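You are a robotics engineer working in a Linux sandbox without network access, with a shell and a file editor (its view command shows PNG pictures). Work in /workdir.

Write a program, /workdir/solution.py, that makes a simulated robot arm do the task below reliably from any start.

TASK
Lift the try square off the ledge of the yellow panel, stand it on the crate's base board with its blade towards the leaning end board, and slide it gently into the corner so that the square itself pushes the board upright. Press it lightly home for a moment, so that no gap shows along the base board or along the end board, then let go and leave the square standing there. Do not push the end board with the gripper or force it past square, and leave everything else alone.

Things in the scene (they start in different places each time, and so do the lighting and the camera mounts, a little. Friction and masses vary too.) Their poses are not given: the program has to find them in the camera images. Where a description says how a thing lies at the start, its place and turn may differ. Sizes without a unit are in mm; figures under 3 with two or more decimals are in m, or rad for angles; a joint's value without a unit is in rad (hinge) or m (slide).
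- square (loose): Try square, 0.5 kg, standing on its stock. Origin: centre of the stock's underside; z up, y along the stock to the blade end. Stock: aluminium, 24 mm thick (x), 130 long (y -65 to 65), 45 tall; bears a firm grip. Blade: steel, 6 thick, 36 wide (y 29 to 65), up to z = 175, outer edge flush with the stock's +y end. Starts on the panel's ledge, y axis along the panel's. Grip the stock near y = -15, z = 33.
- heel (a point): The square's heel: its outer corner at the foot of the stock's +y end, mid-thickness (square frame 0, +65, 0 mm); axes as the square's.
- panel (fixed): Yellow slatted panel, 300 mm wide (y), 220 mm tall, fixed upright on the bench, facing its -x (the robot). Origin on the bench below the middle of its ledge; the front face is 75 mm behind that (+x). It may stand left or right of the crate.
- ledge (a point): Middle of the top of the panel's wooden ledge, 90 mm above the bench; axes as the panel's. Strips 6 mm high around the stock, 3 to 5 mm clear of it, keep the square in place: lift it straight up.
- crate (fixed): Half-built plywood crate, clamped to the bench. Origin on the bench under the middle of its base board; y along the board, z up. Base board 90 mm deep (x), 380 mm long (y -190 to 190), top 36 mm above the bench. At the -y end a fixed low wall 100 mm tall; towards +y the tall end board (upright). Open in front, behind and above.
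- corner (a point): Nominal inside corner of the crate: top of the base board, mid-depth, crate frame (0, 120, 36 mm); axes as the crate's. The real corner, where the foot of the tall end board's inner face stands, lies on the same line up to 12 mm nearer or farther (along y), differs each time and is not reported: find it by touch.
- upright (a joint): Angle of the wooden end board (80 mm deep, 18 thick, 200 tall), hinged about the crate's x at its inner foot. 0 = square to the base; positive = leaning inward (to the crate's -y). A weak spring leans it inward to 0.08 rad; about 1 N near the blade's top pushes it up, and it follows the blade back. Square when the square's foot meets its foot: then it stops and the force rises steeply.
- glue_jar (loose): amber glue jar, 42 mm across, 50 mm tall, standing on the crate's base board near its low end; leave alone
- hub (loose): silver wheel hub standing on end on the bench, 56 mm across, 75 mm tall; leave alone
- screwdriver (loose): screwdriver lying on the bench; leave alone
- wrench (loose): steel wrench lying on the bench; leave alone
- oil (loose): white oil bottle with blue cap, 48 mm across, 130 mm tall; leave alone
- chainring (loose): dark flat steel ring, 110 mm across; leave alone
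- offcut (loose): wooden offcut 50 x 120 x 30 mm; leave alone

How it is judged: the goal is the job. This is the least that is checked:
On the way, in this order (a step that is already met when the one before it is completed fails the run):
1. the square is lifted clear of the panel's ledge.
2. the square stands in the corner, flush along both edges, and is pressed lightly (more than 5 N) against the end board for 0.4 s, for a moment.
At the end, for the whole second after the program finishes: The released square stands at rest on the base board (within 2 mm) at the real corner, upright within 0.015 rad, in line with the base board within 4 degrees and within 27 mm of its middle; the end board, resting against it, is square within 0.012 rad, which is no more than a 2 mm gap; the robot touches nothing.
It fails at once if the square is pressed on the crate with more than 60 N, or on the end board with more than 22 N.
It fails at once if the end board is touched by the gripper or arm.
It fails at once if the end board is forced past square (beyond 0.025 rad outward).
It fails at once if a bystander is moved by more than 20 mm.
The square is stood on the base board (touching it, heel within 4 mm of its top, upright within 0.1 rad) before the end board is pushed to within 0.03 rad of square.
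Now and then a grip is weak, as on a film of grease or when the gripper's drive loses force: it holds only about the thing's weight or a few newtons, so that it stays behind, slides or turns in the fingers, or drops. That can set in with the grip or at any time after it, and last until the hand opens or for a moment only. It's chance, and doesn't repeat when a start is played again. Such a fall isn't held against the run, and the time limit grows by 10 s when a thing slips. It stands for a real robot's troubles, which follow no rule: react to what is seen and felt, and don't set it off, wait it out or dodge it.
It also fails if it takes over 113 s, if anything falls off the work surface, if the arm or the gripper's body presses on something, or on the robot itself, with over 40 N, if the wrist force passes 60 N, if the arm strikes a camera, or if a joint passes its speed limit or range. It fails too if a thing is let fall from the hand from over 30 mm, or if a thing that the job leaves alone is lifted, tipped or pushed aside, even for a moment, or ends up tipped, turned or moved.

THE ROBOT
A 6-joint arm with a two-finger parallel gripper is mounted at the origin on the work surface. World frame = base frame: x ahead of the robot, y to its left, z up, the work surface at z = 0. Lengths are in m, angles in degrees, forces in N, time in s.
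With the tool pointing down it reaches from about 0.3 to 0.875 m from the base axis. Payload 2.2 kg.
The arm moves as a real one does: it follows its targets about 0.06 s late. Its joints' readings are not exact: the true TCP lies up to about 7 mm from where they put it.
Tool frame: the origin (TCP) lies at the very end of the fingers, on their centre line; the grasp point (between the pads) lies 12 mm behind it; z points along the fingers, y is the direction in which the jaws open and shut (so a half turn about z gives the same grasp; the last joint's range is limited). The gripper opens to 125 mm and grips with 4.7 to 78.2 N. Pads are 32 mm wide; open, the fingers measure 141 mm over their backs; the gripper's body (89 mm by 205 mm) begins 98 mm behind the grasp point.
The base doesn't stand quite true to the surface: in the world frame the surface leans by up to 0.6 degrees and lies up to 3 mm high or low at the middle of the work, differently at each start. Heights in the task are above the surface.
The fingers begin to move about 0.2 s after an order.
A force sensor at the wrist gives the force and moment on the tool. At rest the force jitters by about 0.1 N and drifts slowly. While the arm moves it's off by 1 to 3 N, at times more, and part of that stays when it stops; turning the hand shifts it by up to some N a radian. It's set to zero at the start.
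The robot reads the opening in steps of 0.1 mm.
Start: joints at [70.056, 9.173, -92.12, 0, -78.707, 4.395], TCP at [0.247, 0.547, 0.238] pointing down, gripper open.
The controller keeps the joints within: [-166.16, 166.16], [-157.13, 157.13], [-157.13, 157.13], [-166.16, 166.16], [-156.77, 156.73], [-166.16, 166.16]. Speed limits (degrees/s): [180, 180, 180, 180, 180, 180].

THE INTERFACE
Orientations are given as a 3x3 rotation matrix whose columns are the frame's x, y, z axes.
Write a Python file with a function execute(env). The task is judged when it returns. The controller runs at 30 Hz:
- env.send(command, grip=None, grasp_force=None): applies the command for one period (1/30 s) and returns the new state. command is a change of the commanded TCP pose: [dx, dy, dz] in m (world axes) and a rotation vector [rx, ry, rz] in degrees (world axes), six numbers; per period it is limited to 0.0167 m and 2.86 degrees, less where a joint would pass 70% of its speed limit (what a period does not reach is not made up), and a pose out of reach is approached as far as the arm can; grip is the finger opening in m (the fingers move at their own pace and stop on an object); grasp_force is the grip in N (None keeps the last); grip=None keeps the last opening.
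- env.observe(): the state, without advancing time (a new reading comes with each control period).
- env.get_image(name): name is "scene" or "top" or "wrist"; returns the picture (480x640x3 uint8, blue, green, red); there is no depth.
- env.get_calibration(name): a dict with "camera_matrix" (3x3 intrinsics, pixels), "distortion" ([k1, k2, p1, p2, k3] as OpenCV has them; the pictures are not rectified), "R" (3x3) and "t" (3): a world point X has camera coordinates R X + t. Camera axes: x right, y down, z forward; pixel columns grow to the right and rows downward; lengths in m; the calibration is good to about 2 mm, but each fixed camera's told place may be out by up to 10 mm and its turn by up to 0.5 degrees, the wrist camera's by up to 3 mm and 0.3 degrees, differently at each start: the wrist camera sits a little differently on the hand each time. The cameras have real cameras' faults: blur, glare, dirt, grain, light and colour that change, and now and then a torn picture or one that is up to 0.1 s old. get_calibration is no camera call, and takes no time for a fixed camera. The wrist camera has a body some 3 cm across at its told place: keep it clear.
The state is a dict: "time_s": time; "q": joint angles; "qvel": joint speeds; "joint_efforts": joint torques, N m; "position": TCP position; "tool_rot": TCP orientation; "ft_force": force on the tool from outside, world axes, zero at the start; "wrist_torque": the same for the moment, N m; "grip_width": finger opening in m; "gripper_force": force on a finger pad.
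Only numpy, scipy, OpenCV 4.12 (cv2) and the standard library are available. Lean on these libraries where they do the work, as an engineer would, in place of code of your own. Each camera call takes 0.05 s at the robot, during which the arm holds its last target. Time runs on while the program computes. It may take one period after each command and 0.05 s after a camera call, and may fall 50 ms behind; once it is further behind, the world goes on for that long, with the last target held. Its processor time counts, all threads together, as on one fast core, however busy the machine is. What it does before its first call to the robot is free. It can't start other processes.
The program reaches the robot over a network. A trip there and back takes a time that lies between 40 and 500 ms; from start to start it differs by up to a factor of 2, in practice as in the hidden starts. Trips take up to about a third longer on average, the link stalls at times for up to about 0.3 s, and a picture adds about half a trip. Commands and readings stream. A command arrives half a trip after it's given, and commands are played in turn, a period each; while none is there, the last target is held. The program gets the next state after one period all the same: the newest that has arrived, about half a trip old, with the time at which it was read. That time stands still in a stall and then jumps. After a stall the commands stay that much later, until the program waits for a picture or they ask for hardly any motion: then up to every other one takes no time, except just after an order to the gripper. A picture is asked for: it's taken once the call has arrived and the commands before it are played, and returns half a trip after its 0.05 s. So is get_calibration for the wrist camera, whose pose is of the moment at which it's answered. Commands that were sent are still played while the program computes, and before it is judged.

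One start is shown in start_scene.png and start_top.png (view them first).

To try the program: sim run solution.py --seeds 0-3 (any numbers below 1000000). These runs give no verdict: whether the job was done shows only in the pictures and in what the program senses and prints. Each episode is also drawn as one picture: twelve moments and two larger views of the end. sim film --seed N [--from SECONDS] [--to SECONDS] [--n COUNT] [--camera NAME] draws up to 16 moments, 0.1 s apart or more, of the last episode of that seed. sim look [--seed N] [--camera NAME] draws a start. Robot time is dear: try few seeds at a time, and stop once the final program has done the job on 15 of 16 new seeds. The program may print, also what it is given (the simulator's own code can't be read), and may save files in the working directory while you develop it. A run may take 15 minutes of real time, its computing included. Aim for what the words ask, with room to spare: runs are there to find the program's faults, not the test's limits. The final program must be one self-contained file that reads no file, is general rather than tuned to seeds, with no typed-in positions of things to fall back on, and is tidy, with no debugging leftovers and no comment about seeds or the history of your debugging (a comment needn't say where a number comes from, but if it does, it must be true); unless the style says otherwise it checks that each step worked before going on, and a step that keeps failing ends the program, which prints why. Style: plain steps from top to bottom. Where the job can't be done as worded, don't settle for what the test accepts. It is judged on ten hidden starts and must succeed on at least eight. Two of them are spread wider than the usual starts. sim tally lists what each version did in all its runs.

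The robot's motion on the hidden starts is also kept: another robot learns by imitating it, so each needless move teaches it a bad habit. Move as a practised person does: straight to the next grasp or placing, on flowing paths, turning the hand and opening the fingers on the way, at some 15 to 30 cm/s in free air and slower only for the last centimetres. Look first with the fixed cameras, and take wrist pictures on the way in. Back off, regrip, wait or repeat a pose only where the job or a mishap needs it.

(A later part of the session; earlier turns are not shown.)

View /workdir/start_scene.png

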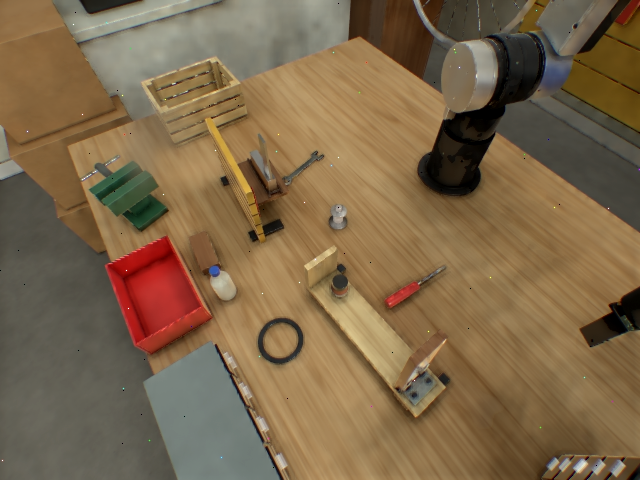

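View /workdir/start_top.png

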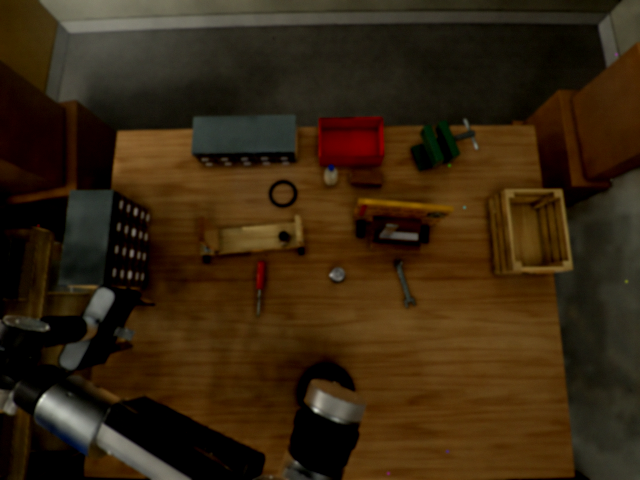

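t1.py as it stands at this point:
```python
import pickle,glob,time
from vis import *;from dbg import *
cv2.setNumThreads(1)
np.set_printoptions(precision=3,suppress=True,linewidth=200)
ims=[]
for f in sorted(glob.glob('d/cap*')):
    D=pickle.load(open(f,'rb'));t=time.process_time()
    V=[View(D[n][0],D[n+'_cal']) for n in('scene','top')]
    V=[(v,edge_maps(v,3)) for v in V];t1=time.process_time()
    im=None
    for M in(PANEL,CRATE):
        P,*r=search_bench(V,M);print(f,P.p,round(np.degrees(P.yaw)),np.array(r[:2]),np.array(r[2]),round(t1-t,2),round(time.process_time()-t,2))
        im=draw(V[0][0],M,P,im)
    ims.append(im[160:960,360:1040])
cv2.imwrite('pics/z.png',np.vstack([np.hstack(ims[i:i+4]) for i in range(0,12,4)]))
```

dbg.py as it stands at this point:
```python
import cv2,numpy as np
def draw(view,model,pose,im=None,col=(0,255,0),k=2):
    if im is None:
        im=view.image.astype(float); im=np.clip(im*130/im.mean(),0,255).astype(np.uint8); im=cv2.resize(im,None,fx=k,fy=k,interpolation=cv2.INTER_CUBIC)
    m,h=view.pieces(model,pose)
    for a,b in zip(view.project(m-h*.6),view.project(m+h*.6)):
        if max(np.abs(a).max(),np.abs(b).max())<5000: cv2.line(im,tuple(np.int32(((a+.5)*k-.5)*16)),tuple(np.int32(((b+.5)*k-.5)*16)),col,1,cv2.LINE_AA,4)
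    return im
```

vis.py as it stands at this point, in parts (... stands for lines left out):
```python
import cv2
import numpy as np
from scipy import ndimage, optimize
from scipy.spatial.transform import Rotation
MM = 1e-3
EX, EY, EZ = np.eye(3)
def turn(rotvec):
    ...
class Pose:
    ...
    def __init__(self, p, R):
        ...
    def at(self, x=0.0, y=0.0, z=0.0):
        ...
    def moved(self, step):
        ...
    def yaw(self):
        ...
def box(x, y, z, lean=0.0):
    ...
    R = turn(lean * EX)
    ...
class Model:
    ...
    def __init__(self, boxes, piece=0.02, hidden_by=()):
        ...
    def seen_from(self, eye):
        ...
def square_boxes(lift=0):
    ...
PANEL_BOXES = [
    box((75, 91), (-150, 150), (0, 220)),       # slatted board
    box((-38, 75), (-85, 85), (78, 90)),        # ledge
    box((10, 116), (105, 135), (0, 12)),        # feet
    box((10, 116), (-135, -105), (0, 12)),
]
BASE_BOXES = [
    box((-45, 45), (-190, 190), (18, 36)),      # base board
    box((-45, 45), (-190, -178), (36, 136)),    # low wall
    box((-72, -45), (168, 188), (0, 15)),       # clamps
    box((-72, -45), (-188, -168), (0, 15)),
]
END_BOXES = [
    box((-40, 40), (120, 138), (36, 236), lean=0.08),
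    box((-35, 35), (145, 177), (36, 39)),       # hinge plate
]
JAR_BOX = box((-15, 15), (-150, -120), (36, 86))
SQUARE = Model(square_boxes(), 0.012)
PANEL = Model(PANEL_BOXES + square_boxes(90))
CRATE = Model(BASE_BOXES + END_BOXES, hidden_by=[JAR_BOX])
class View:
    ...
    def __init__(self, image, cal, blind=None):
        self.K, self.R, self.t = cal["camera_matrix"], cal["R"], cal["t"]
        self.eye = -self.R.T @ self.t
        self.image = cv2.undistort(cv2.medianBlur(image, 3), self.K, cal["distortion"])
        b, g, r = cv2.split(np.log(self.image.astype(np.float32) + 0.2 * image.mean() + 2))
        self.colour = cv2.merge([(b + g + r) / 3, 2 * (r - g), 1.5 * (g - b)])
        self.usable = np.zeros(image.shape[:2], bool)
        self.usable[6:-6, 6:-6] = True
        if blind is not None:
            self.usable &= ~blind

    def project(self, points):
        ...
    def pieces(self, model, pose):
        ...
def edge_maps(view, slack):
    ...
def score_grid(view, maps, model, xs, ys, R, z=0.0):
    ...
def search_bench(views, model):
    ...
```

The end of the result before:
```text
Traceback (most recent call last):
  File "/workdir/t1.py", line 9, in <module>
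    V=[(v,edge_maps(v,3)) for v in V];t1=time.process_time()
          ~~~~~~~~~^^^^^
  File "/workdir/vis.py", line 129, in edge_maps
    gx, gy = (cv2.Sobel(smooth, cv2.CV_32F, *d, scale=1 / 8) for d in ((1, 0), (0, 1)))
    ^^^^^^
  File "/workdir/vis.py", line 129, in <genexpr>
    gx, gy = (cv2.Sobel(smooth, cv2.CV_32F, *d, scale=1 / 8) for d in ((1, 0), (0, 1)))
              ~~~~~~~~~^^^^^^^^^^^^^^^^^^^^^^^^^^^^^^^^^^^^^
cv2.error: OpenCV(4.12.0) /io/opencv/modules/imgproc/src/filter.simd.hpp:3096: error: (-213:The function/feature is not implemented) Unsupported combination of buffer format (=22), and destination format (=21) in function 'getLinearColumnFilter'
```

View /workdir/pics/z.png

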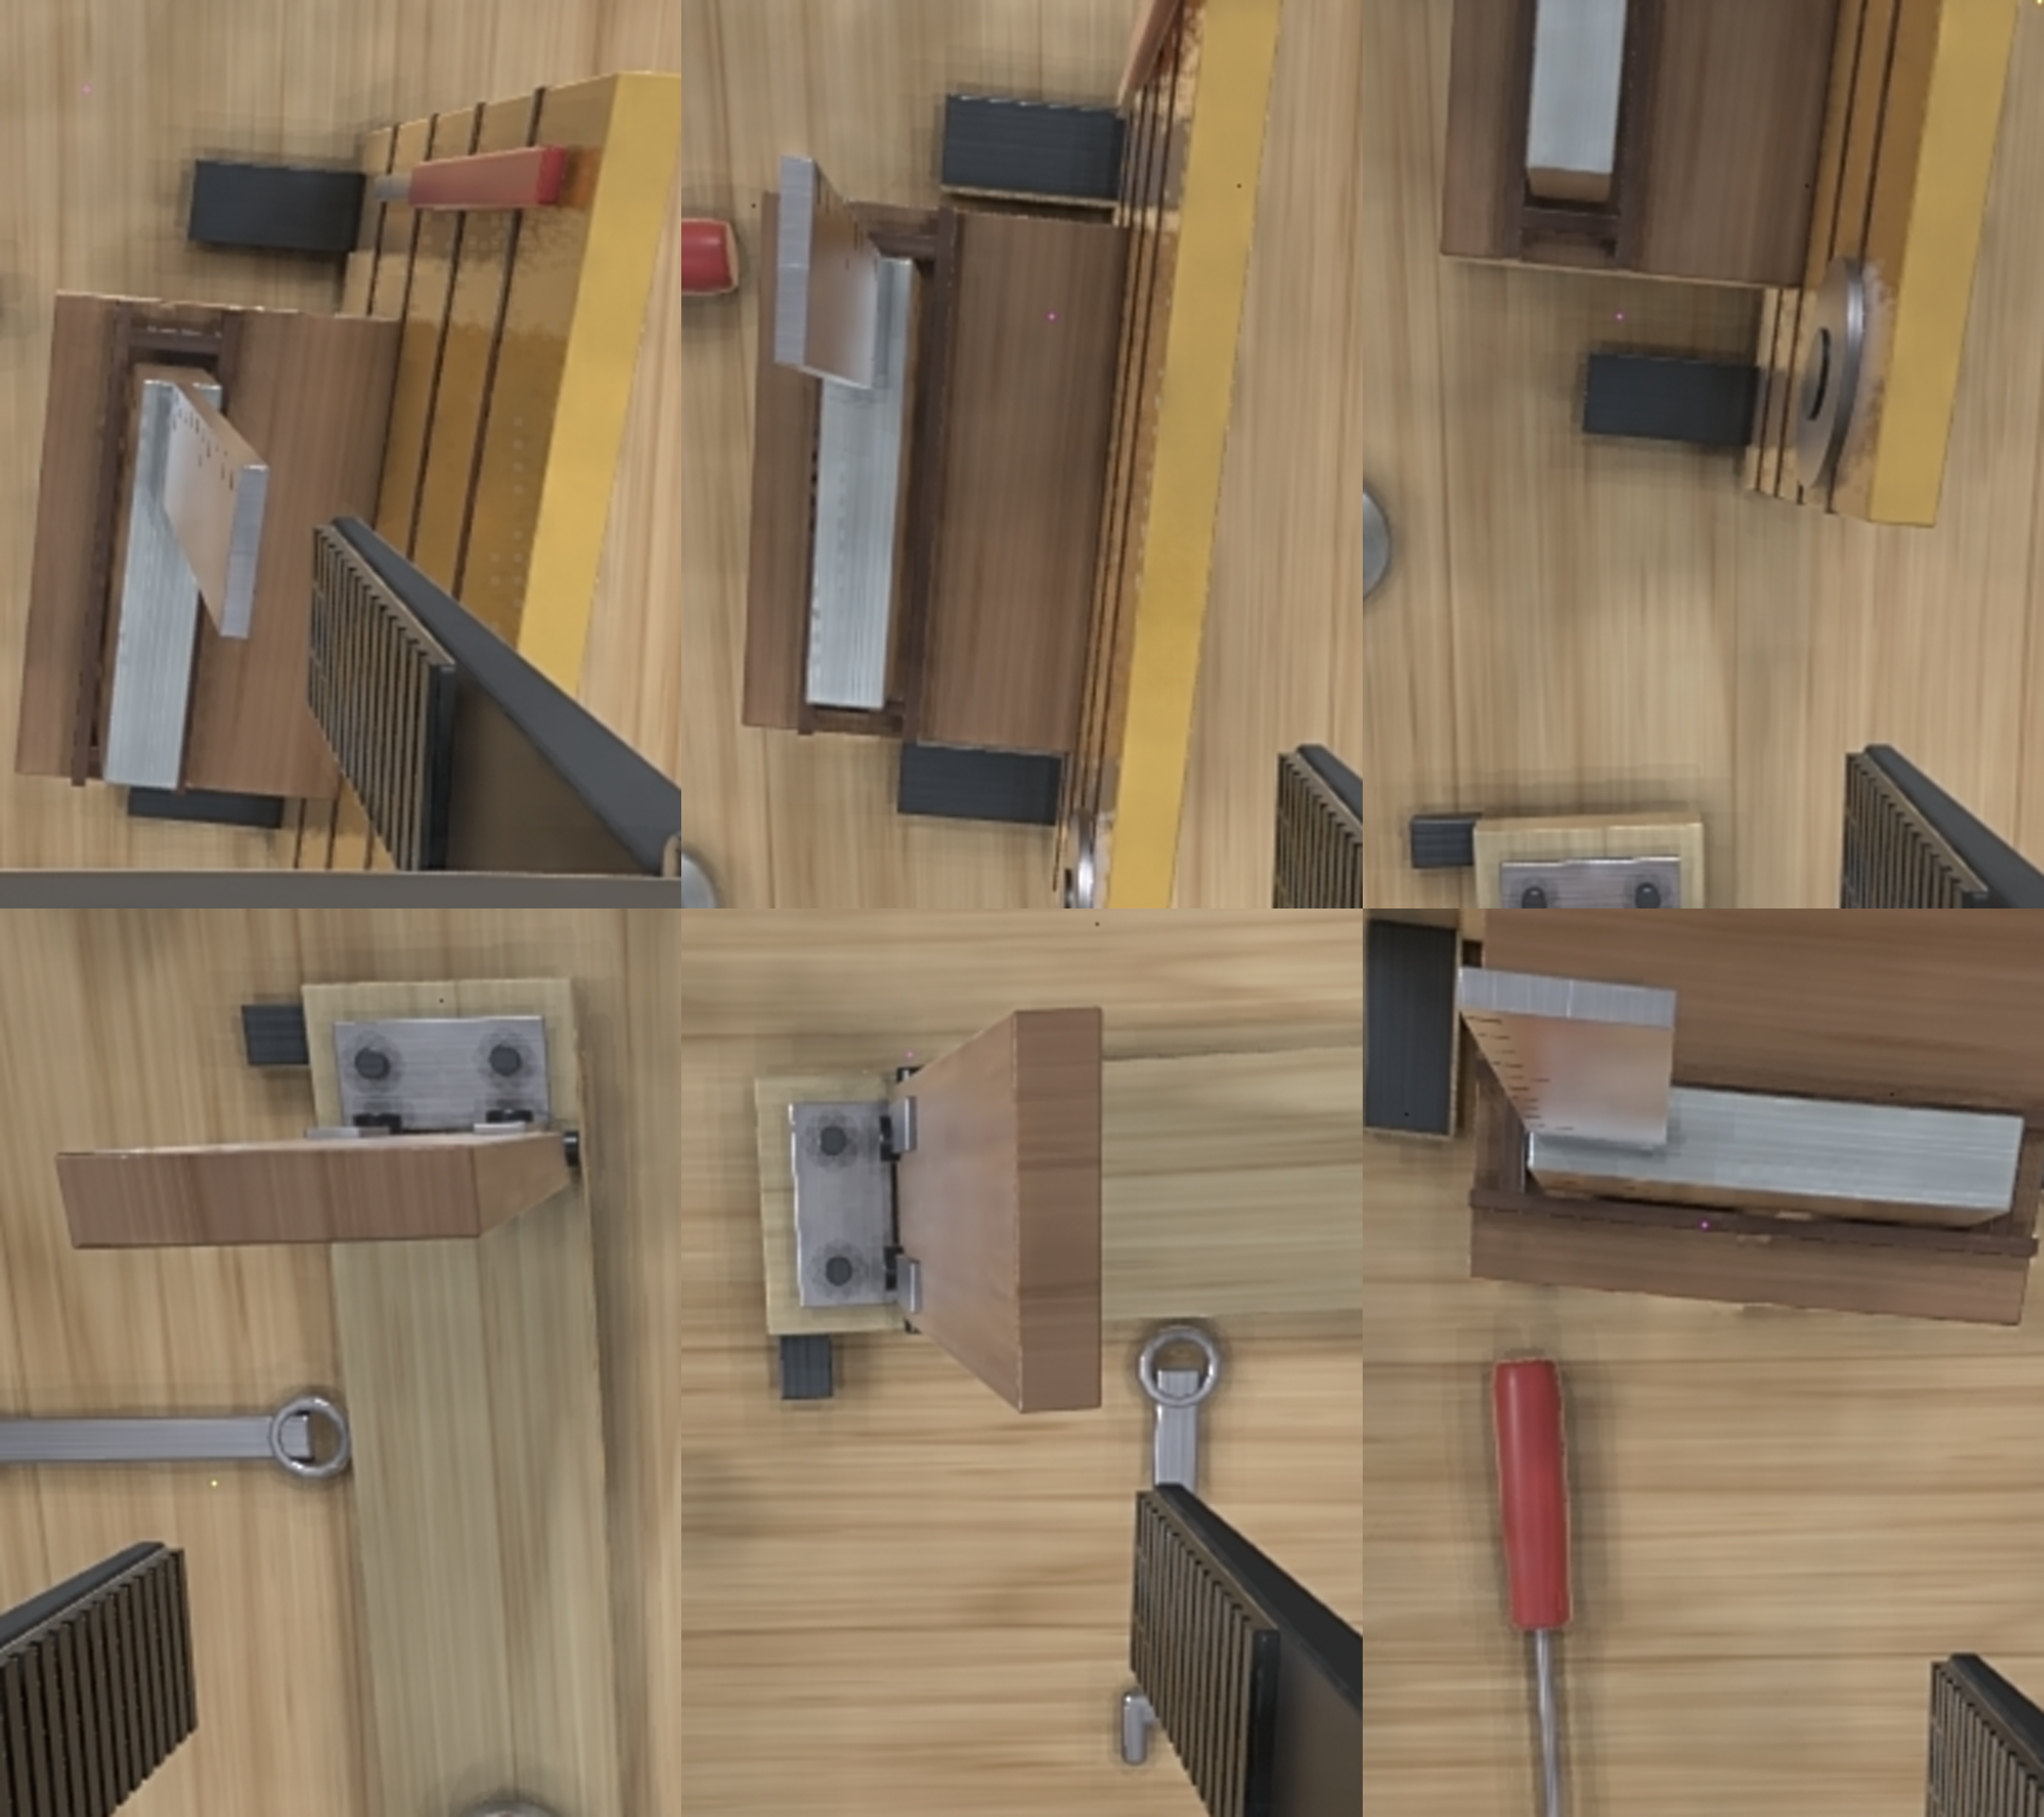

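```bash
cd /workdir; sed -i 's/image.astype(np.float32) + 0.2 \* image.mean() + 2/image + np.float32(0.2 * image.mean() + 2)/' vis.py; OMP_NUM_THREADS=1 python3 t1.py
```

```text
d/cap00.pkl [ 0.464 -0.136  0.   ] 4 [0.556 0.179] [0.224 0.297] 0.11 0.77
d/cap00.pkl [0.448 0.304 0.   ] -8 [0.483 0.215] [0.201 0.258] 0.11 1.42
d/cap01.pkl [0.488 0.152 0.   ] -4 [0.533 0.189] [0.226 0.261] 0.06 0.77
d/cap01.pkl [ 0.488 -0.32   0.   ] 0 [0.503 0.268] [0.297 0.165] 0.06 1.35
d/cap02.pkl [ 0.432 -0.16   0.   ] -4 [0.615 0.176] [0.329 0.235] 0.06 0.7
d/cap02.pkl [0.456 0.352 0.   ] -8 [0.52  0.271] [0.228 0.247] 0.06 1.33
d/cap03.pkl [ 0.536 -0.128  0.   ] -8 [0.563 0.191] [0.299 0.224] 0.06 0.71
d/cap03.pkl [0.52  0.336 0.   ] -8 [0.583 0.238] [0.291 0.25 ] 0.06 1.33
d/cap04.pkl [0.456 0.352 0.   ] 0 [0.514 0.217] [0.194 0.283] 0.06 0.68
d/cap04.pkl [ 0.448 -0.176  0.   ] 8 [0.661 0.304] [0.35  0.263] 0.06 1.27
d/cap05.pkl [0.536 0.368 0.   ] -8 [0.53  0.176] [0.203 0.279] 0.06 0.66
d/cap05.pkl [ 0.488 -0.152  0.   ] -4 [0.48  0.252] [0.144 0.294] 0.06 1.25
d/cap06.pkl [0.544 0.368 0.   ] 4 [0.6   0.214] [0.285 0.267] 0.06 0.65
d/cap06.pkl [ 0.528 -0.128  0.   ] -4 [0.687 0.254] [0.312 0.323] 0.06 1.23
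d/cap07.pkl [ 0.616 -0.232  0.   ] -4 [0.55 0.23] [0.238 0.264] 0.06 0.67
d/cap07.pkl [0.584 0.24  0.   ] -4 [0.507 0.292] [0.171 0.29 ] 0.06 1.25
d/cap08.pkl [ 0.512 -0.272  0.   ] -4 [0.581 0.175] [0.282 0.25 ] 0.06 0.64
d/cap08.pkl [0.48  0.264 0.   ] 4 [0.685 0.272] [0.335 0.291] 0.06 1.23
d/cap09.pkl [0.592 0.176 0.   ] 8 [0.501 0.184] [0.282 0.185] 0.06 0.66
d/cap09.pkl [ 0.584 -0.256  0.   ] 4 [0.667 0.396] [0.37  0.249] 0.06 1.23
d/cap10.pkl [ 0.576 -0.36   0.   ] 4 [0.534 0.194] [0.263 0.225] 0.05 0.63
d/cap10.pkl [0.608 0.144 0.   ] -8 [0.618 0.296] [0.284 0.279] 0.05 1.19
d/cap11.pkl [ 0.504 -0.168  0.   ] -8 [0.612 0.222] [0.332 0.226] 0.05 0.61
d/cap11.pkl [0.504 0.288 0.   ] -8 [0.55  0.285] [0.331 0.172] 0.05 1.17
```

View /workdir/pics/z.png

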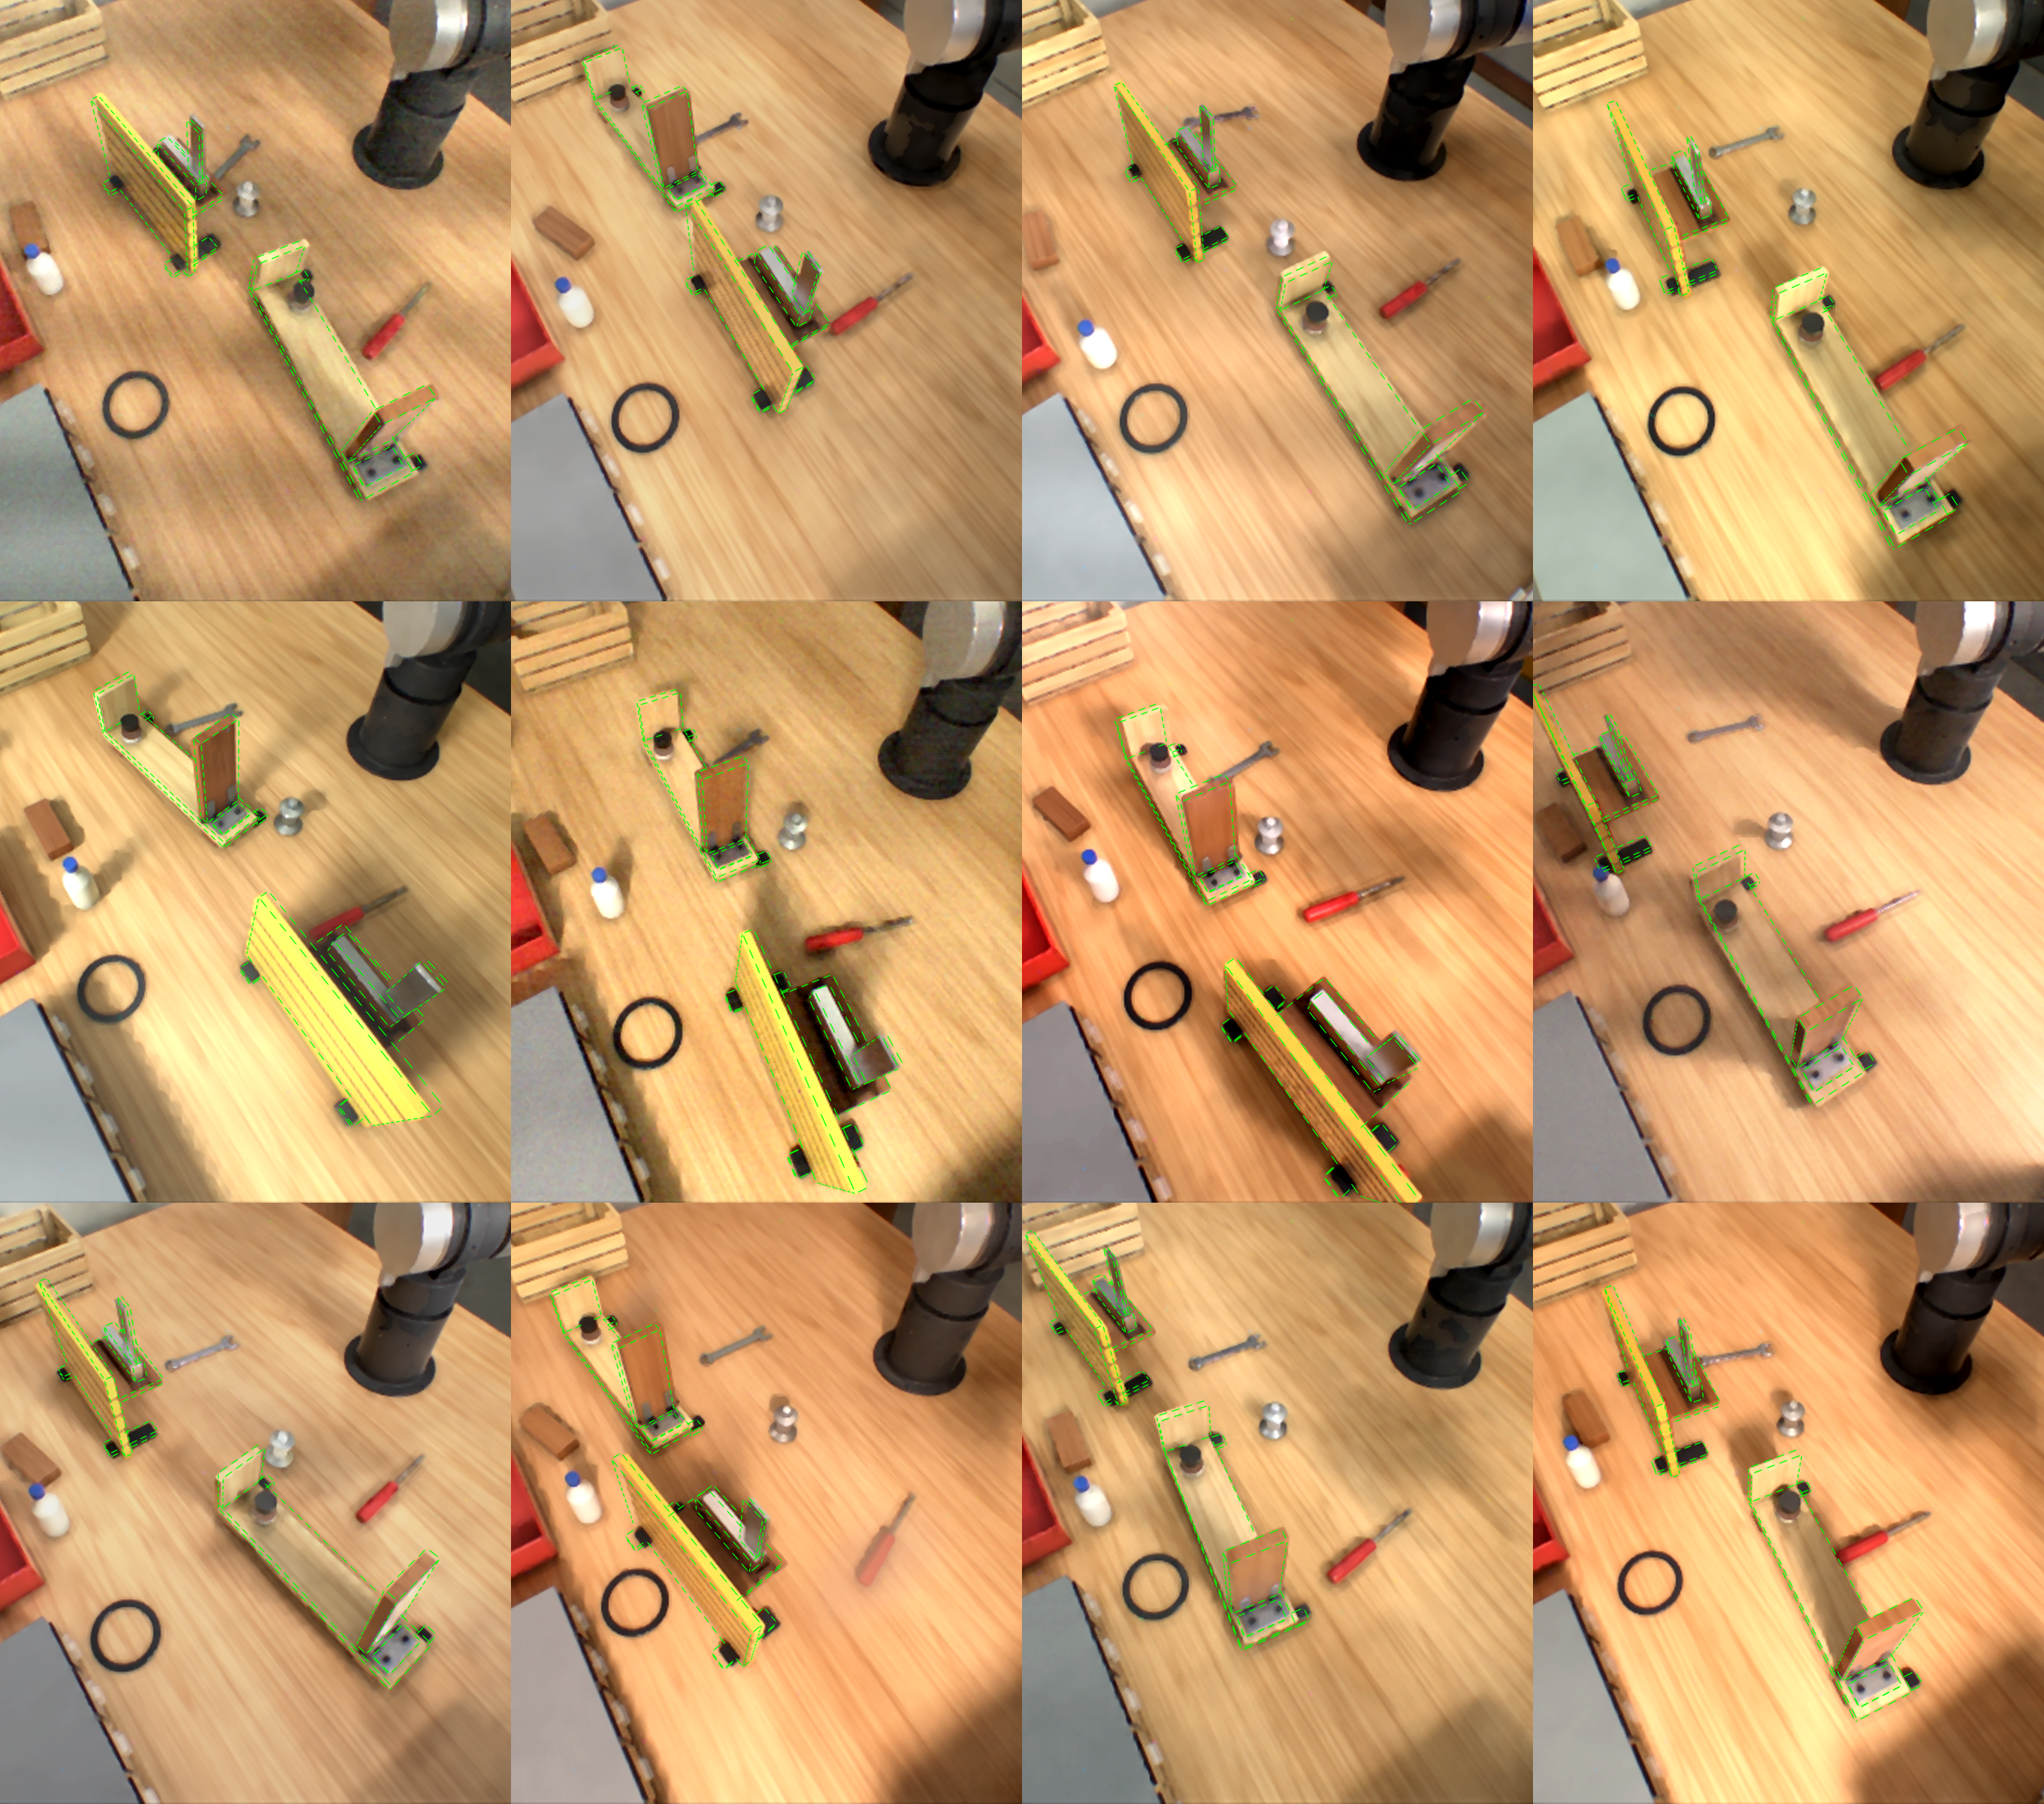

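```bash
cd /workdir; cat >> vis.py <<'E'


def search_near(view, model, guess, reach, yaw_reach):
    """Best place and turn of a model within a short way of a guess."""
    maps = edge_maps(view, 5)
    offsets = np.arange(-reach, reach + 1e-6, 0.002)
    xs, ys = guess.p[0] + offsets, guess.p[1] + offsets
    turns = [turn(np.radians(a) * EZ) @ guess.R for a in np.arange(-yaw_reach, yaw_reach + 0.1, 1.5)]
    heights = guess.p[2] + np.array([-0.006, 0, 0.006])
    s = np.array([[score_grid(view, maps, model, xs, ys, R, z) for z in heights] for R in turns])
    k, h, i, j = np.unravel_index(s.argmax(), s.shape)
    return Pose((xs[i], ys[j], heights[h]), turns[k])


def fit(view, place, spread, radii=(4, 3, 2, 1.5, 1.2, 1.2)):
    """Pull the edges of the parts place(x) onto the picture's, x being about 0 +- spread.

    Returns x and, for each part, the share of its visible edges that found a match."""
    spread = np.array(spread, float)
    x = np.zeros(len(spread))
    across = np.arange(-12, 12.1, 0.5)
    along = np.linspace(-0.8, 0.8, 7)
    for radius in radii:
        parts = place(x * spread)
        seen = [model.seen_from(pose.R.T @ (view.eye - pose.p)) for model, pose in parts]
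        owner = np.concatenate([np.full(len(mid), i) for i, (mid, _) in enumerate(seen)])

        def pixels(x, end=0.0):
            return view.project(np.concatenate([(mid + end * half) @ pose.R.T + pose.p for (mid, half), (_, pose)
                                                in zip(seen, place(x * spread))]))

        centre, d = pixels(x), (pixels(x, 1) - pixels(x, -1)) / 2
        length = np.linalg.norm(d, axis=1) + 1e-9
        normal = d[:, ::-1] * (1, -1) / length[:, None]
        ok = length > 1.5
        for end in (centre - d, centre + d):
            ok &= view.usable[np.clip(end[:, 1], 0, 479).astype(int), np.clip(end[:, 0], 0, 639).astype(int)]
        if ok.sum() < 6:
            return x * spread, np.zeros(len(parts))
        J = np.stack([((pixels(x + 0.01 * e) - centre) * normal).sum(1)[ok] * 100 for e in np.eye(len(x))], 1)
        grid = (centre[ok, None, None] + d[ok, None, None] * along[:, None, None]
                + normal[ok, None, None] * across[:, None]).astype(np.float32)
        strip = cv2.remap(view.colour, grid.reshape(-1, len(across), 2), None, cv2.INTER_LINEAR)
        profile = strip.reshape(ok.sum(), len(along), -1, 3).mean(1)
        slope = np.linalg.norm(ndimage.gaussian_filter1d(profile, 1.4, axis=1, order=1), axis=2) * 2
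        strength = slope ** 2 / (slope ** 2 + max(3 * np.median(slope), 0.02) ** 2)
        left, right = np.roll(slope, 1, 1), np.roll(slope, -1, 1)
        merit = ((slope > left) & (slope >= right)) * strength * np.exp(-0.5 * (across / radius) ** 2)
        pick = np.arange(ok.sum()), merit.argmax(1)
        bend = np.minimum(left - 2 * slope + right, -1e-9)[pick]
        offset = across[pick[1]] + np.clip(0.25 * (left - right)[pick] / bend, -0.25, 0.25)
        root = np.sqrt(strength[pick] * (merit[pick] > 0.01))
        step = np.zeros(len(x))
        for _ in range(4):
            w = root / np.sqrt(1 + ((J @ step - offset) / (0.5 * radius)) ** 2)
            step = np.linalg.lstsq(np.vstack([J * w[:, None], np.eye(len(x))]), np.r_[offset * w, -x], rcond=None)[0]
        x = x + step
    hit = (np.abs(J @ step - offset) < 1.3) & (root > 0.55)
    return x * spread, np.array([hit[owner[ok] == i].sum() / max((owner[ok] == i).sum(), 6) for i in range(len(parts))])
E
cat > t2.py <<'E'
import pickle,glob,time
from vis import *;from dbg import *
cv2.setNumThreads(1)
np.set_printoptions(precision=2,suppress=True,linewidth=200)
B=Model(BASE_BOXES,hidden_by=END_BOXES+[JAR_BOX]);E=Model(END_BOXES,hidden_by=BASE_BOXES)
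PP=Model(PANEL_BOXES,hidden_by=square_boxes(90));SS=Model(square_boxes(90),.012,hidden_by=PANEL_BOXES)
def fp(v,P,sp):
    def place(x):
        Q=P.moved(x);return [(PP,Q),(SS,Pose(Q.at(x[6],x[7]),turn(x[8]*EZ)@Q.R))]
    x,q=fit(v,place,sp);return place(x),x,q
def fc(v,P,sp):
    def place(x):
        Q=P.moved(x);return [(B,Q),(E,Pose(Q.at(0,x[6]),Q.R))]
    x,q=fit(v,place,sp);return place(x),x,q
def show(n,parts,x,q): P=parts[0][1];print(n,P.p*1000,Rotation.from_matrix(P.R).as_rotvec(degrees=True),x[6:]*1000,q)
if __name__=='__main__':
  for f in sorted(glob.glob('d/cap*')):
    D=pickle.load(open(f,'rb'))
    V=[View(D[n][0],D[n+'_cal']) for n in('scene','top')]
    V=[(v,edge_maps(v,3)) for v in V]
    Pp=search_bench(V,PANEL)[0];Pc=search_bench(V,CRATE)[0]
    for v,_ in V: show(f+' P',*fp(v,Pp,[.01,.01,.003,.005,.005,.05,.001,.001,.001]))
    for v,_ in V: show(f+' C',*fc(v,Pc,[.01,.01,.003,.005,.005,.05,.008]))
    if '01' in f: keep=Pp,Pc
  out,log=pickle.load(open('d/fly.pkl','rb'));W=out[2:];ims=[]
  blind=np.zeros((480,640),bool);blind[375:]=1;blind[255:,:160]=1;blind[255:,410:]=1
  for i in (1,2,3,8,4,5,6,7):
    t=time.process_time()
    v=View(W[i][1],W[i][2],blind)
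    if i in(1,2,3,8): r=fp(v,search_near(v,PANEL,keep[0],.024,3),[.01,.01,.01,.01,.01,.05,.003,.003,.02])
    else: r=fc(v,search_near(v,CRATE,keep[1],.024,3),[.01,.01,.01,.01,.01,.05,.008])
    show(str(i),*r);print(time.process_time()-t);im=None
    for m,p in r[0]: im=draw(v,m,p,im)
    ims.append(im[:800,300:1000])
  cv2.imwrite('pics/z.png',np.vstack([np.hstack(ims[i:i+4]) for i in (0,4)]))
E
OMP_NUM_THREADS=1 python3 t2.py
```

View /workdir/pics/z.png

```text
d/cap00.pkl P [ 453.29 -141.11    0.11] [0.13 0.18 3.89] [0.17 0.08 0.01] [0.77 0.78]
d/cap00.pkl P [ 469.91 -138.01    0.67] [-0.02  0.02  3.88] [0.66 0.12 0.  ] [0.72 0.55]
d/cap00.pkl C [441.9  308.37   1.46] [ 0.03  0.07 -8.37] [-2.03] [0.74 0.82]
d/cap00.pkl C [461.01 311.3    0.3 ] [ 0.07 -0.01 -8.51] [1.51] [0.71 0.88]
d/cap01.pkl P [484.94 154.4   -1.47] [-0.04 -0.12 -5.58] [0.39 0.02 0.02] [0.84 0.87]
d/cap01.pkl P [484.98 149.65  -0.76] [ 0.03 -0.12 -5.38] [ 0.72 -0.19  0.01] [0.59 0.53]
d/cap01.pkl C [ 487.99 -319.14   -2.24] [-0.05 -0.05  1.31] [2.68] [0.53 0.73]
d/cap01.pkl C [ 485.42 -329.08    0.02] [-0.02 -0.03  1.38] [3.64] [0.4  0.73]
d/cap02.pkl P [ 431.31 -160.52    0.93] [ 0.    0.26 -5.31] [-0.76  0.09  0.01] [0.77 0.84]
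d/cap02.pkl P [ 435.25 -152.62   -0.96] [-0.04 -0.16 -5.47] [ 0.64  0.26 -0.  ] [0.6  0.48]
d/cap02.pkl C [451.84 345.47   2.23] [-0.28  0.06 -6.93] [8.39] [0.77 0.75]
d/cap02.pkl C [458.59 349.56  -0.01] [-0.03 -0.02 -7.27] [6.27] [0.85 0.65]
d/cap03.pkl P [ 534.75 -121.16   -2.73] [ 0.06  0.12 -7.68] [0.92 0.15 0.  ] [0.78 0.68]
d/cap03.pkl P [ 544.93 -134.19   -0.09] [ 0.01 -0.07 -8.62] [-0.09  0.04 -0.01] [0.67 0.44]
d/cap03.pkl C [511.79 335.69  -2.45] [ 0.12 -0.01 -7.21] [0.66] [0.76 0.79]
d/cap03.pkl C [525.25 326.89   0.29] [ 0.08 -0.02 -7.65] [8.71] [0.6 0.7]
d/cap04.pkl P [461.09 350.57  -4.09] [ 0.02  0.51 -1.4 ] [0.03 0.9  0.01] [0.78 0.94]
d/cap04.pkl P [451.42 363.96  -0.96] [ 0.01 -0.1  -1.75] [0.58 0.   0.01] [0.65 0.61]
d/cap04.pkl C [ 450.32 -172.5    -3.16] [0.01 0.04 7.82] [-6.17] [0.78 0.92]
d/cap04.pkl C [ 437.78 -180.89   -0.12] [-0.14  0.    7.57] [13.7] [0.62 0.82]
d/cap05.pkl P [538.86 366.46   0.66] [ 0.09  0.19 -7.44] [ 0.58  0.12 -0.03] [0.67 0.93]
d/cap05.pkl P [539.41 369.02  -1.04] [-0.   -0.15 -8.48] [ 0.16 -0.02  0.  ] [0.65 0.35]
d/cap05.pkl C [ 491.95 -156.19   -0.6 ] [-0.05  0.01 -3.37] [-1.49] [0.61 0.76]
d/cap05.pkl C [ 484.98 -148.1    -0.83] [-0.04 -0.02 -4.18] [-4.98] [0.6  0.83]
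d/cap06.pkl P [543.58 366.34   1.83] [0.11 0.02 5.31] [-0.14 -0.44 -0.01] [0.89 0.95]
d/cap06.pkl P [552.86 364.25  -0.79] [-0.01 -0.09  5.25] [ 0.89 -0.01 -0.  ] [0.63 0.4 ]
d/cap06.pkl C [ 520.33 -124.61   -1.23] [-0.06 -0.04 -5.04] [1.75] [0.82 0.78]
d/cap06.pkl C [ 534.16 -130.36    0.42] [-0.03 -0.01 -4.34] [1.11] [0.83 0.79]
d/cap07.pkl P [ 620.72 -226.52    0.34] [ 0.04  0.29 -2.74] [-0.2  -0.15 -0.01] [0.84 0.67]
d/cap07.pkl P [ 614.11 -230.32   -0.48] [ 0.02  0.08 -2.51] [ 0.6  -0.09 -0.  ] [0.8  0.45]
d/cap07.pkl C [588.14 244.76  -1.28] [-0.1   0.05 -1.71] [-9.72] [0.85 0.79]
d/cap07.pkl C [580.46 245.26  -0.75] [ 0.08 -0.03 -1.65] [-11.49] [0.78 0.75]
d/cap08.pkl P [ 518.95 -270.12   -0.85] [-0.01  0.1  -2.37] [ 0.41 -0.06 -0.02] [0.78 0.73]
d/cap08.pkl P [ 512.53 -274.37    0.92] [-0.   -0.03 -2.26] [ 0.27 -0.11  0.  ] [0.68 0.68]
d/cap08.pkl C [484.98 263.56  -3.7 ] [-0.25 -0.04  4.83] [0.65] [0.77 0.79]
d/cap08.pkl C [478.37 261.6   -0.23] [-0.03 -0.03  5.06] [3.08] [0.85 0.55]
d/cap09.pkl P [584.81 180.16  -1.98] [0.01 0.2  7.15] [ 0.14 -0.21 -0.06] [0.85 1.  ]
d/cap09.pkl P [599.39 176.53   0.18] [ 0.01 -0.06  7.63] [-0.15 -0.14  0.02] [0.49 0.45]
d/cap09.pkl C [ 575.57 -263.11   -1.15] [0.01 0.01 4.62] [2.34] [0.88 0.78]
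d/cap09.pkl C [ 588.25 -264.81    1.07] [-0.03 -0.04  4.4 ] [13.9] [0.8  0.39]
d/cap10.pkl P [ 574.36 -355.59   -1.98] [0.07 0.21 5.48] [ 0.31  0.02 -0.02] [0.73 0.79]
d/cap10.pkl P [ 573.78 -358.72   -0.52] [ 0.01 -0.01  6.06] [ 0.36 -0.13  0.01] [0.64 0.57]
d/cap10.pkl C [605.57 140.3   -0.53] [-0.11  0.02 -6.37] [1.86] [0.87 0.82]
d/cap10.pkl C [605.52 138.38  -0.3 ] [ 0.   -0.01 -6.12] [-1.13] [0.78 0.48]
d/cap11.pkl P [ 506.62 -172.31   -1.13] [ 0.02  0.13 -6.26] [0.45 0.2  0.02] [0.87 0.77]
d/cap11.pkl P [ 499.22 -172.24   -0.5 ] [-0.04 -0.07 -5.52] [0.16 0.22 0.01] [0.59 0.57]
d/cap11.pkl C [503.09 286.34  -4.65] [-0.11 -0.01 -8.09] [-0.53] [0.73 0.74]
d/cap11.pkl C [496.37 289.46  -0.31] [ 0.04 -0.03 -7.86] [-2.54] [0.56 0.4 ]
1 [478.07 156.08  -6.17] [ 0.15 -0.14 -5.45] [ 1.24 -0.29  8.57] [0.85 0.96]
0.07402297799999857
2 [479.04 155.53  -6.28] [ 0.02 -0.01 -4.91] [-1.2  -0.48  0.58] [0.81 0.91]
0.06219128200000057
3 [477.54 157.37  -6.12] [ 0.09 -0.08 -5.22] [-1.13 -0.7  -0.47] [0.91 1.  ]
0.0548836690000023
8 [479.04 156.94  -6.73] [ 0.4  -0.16 -5.13] [ 1.35 -0.04  3.75] [0.79 0.98]
0.0625496339999998
4 [ 485.76 -318.46   -7.56] [-0.36 -0.16  2.41] [0.71] [0.9  0.94]
0.113768756999999
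5 [ 484.62 -319.64   -8.66] [-0.15 -0.21  2.55] [1.19] [0.84 0.66]
0.09653265800000099
6 [ 484.21 -318.32   -8.82] [-0.52 -0.36  2.67] [-0.58] [0.84 0.91]
0.07967350799999906
7 [ 484.17 -317.27  -11.12] [ 0.21 -0.01  2.32] [1.67] [0.97 0.84]
0.06358925700000029
```

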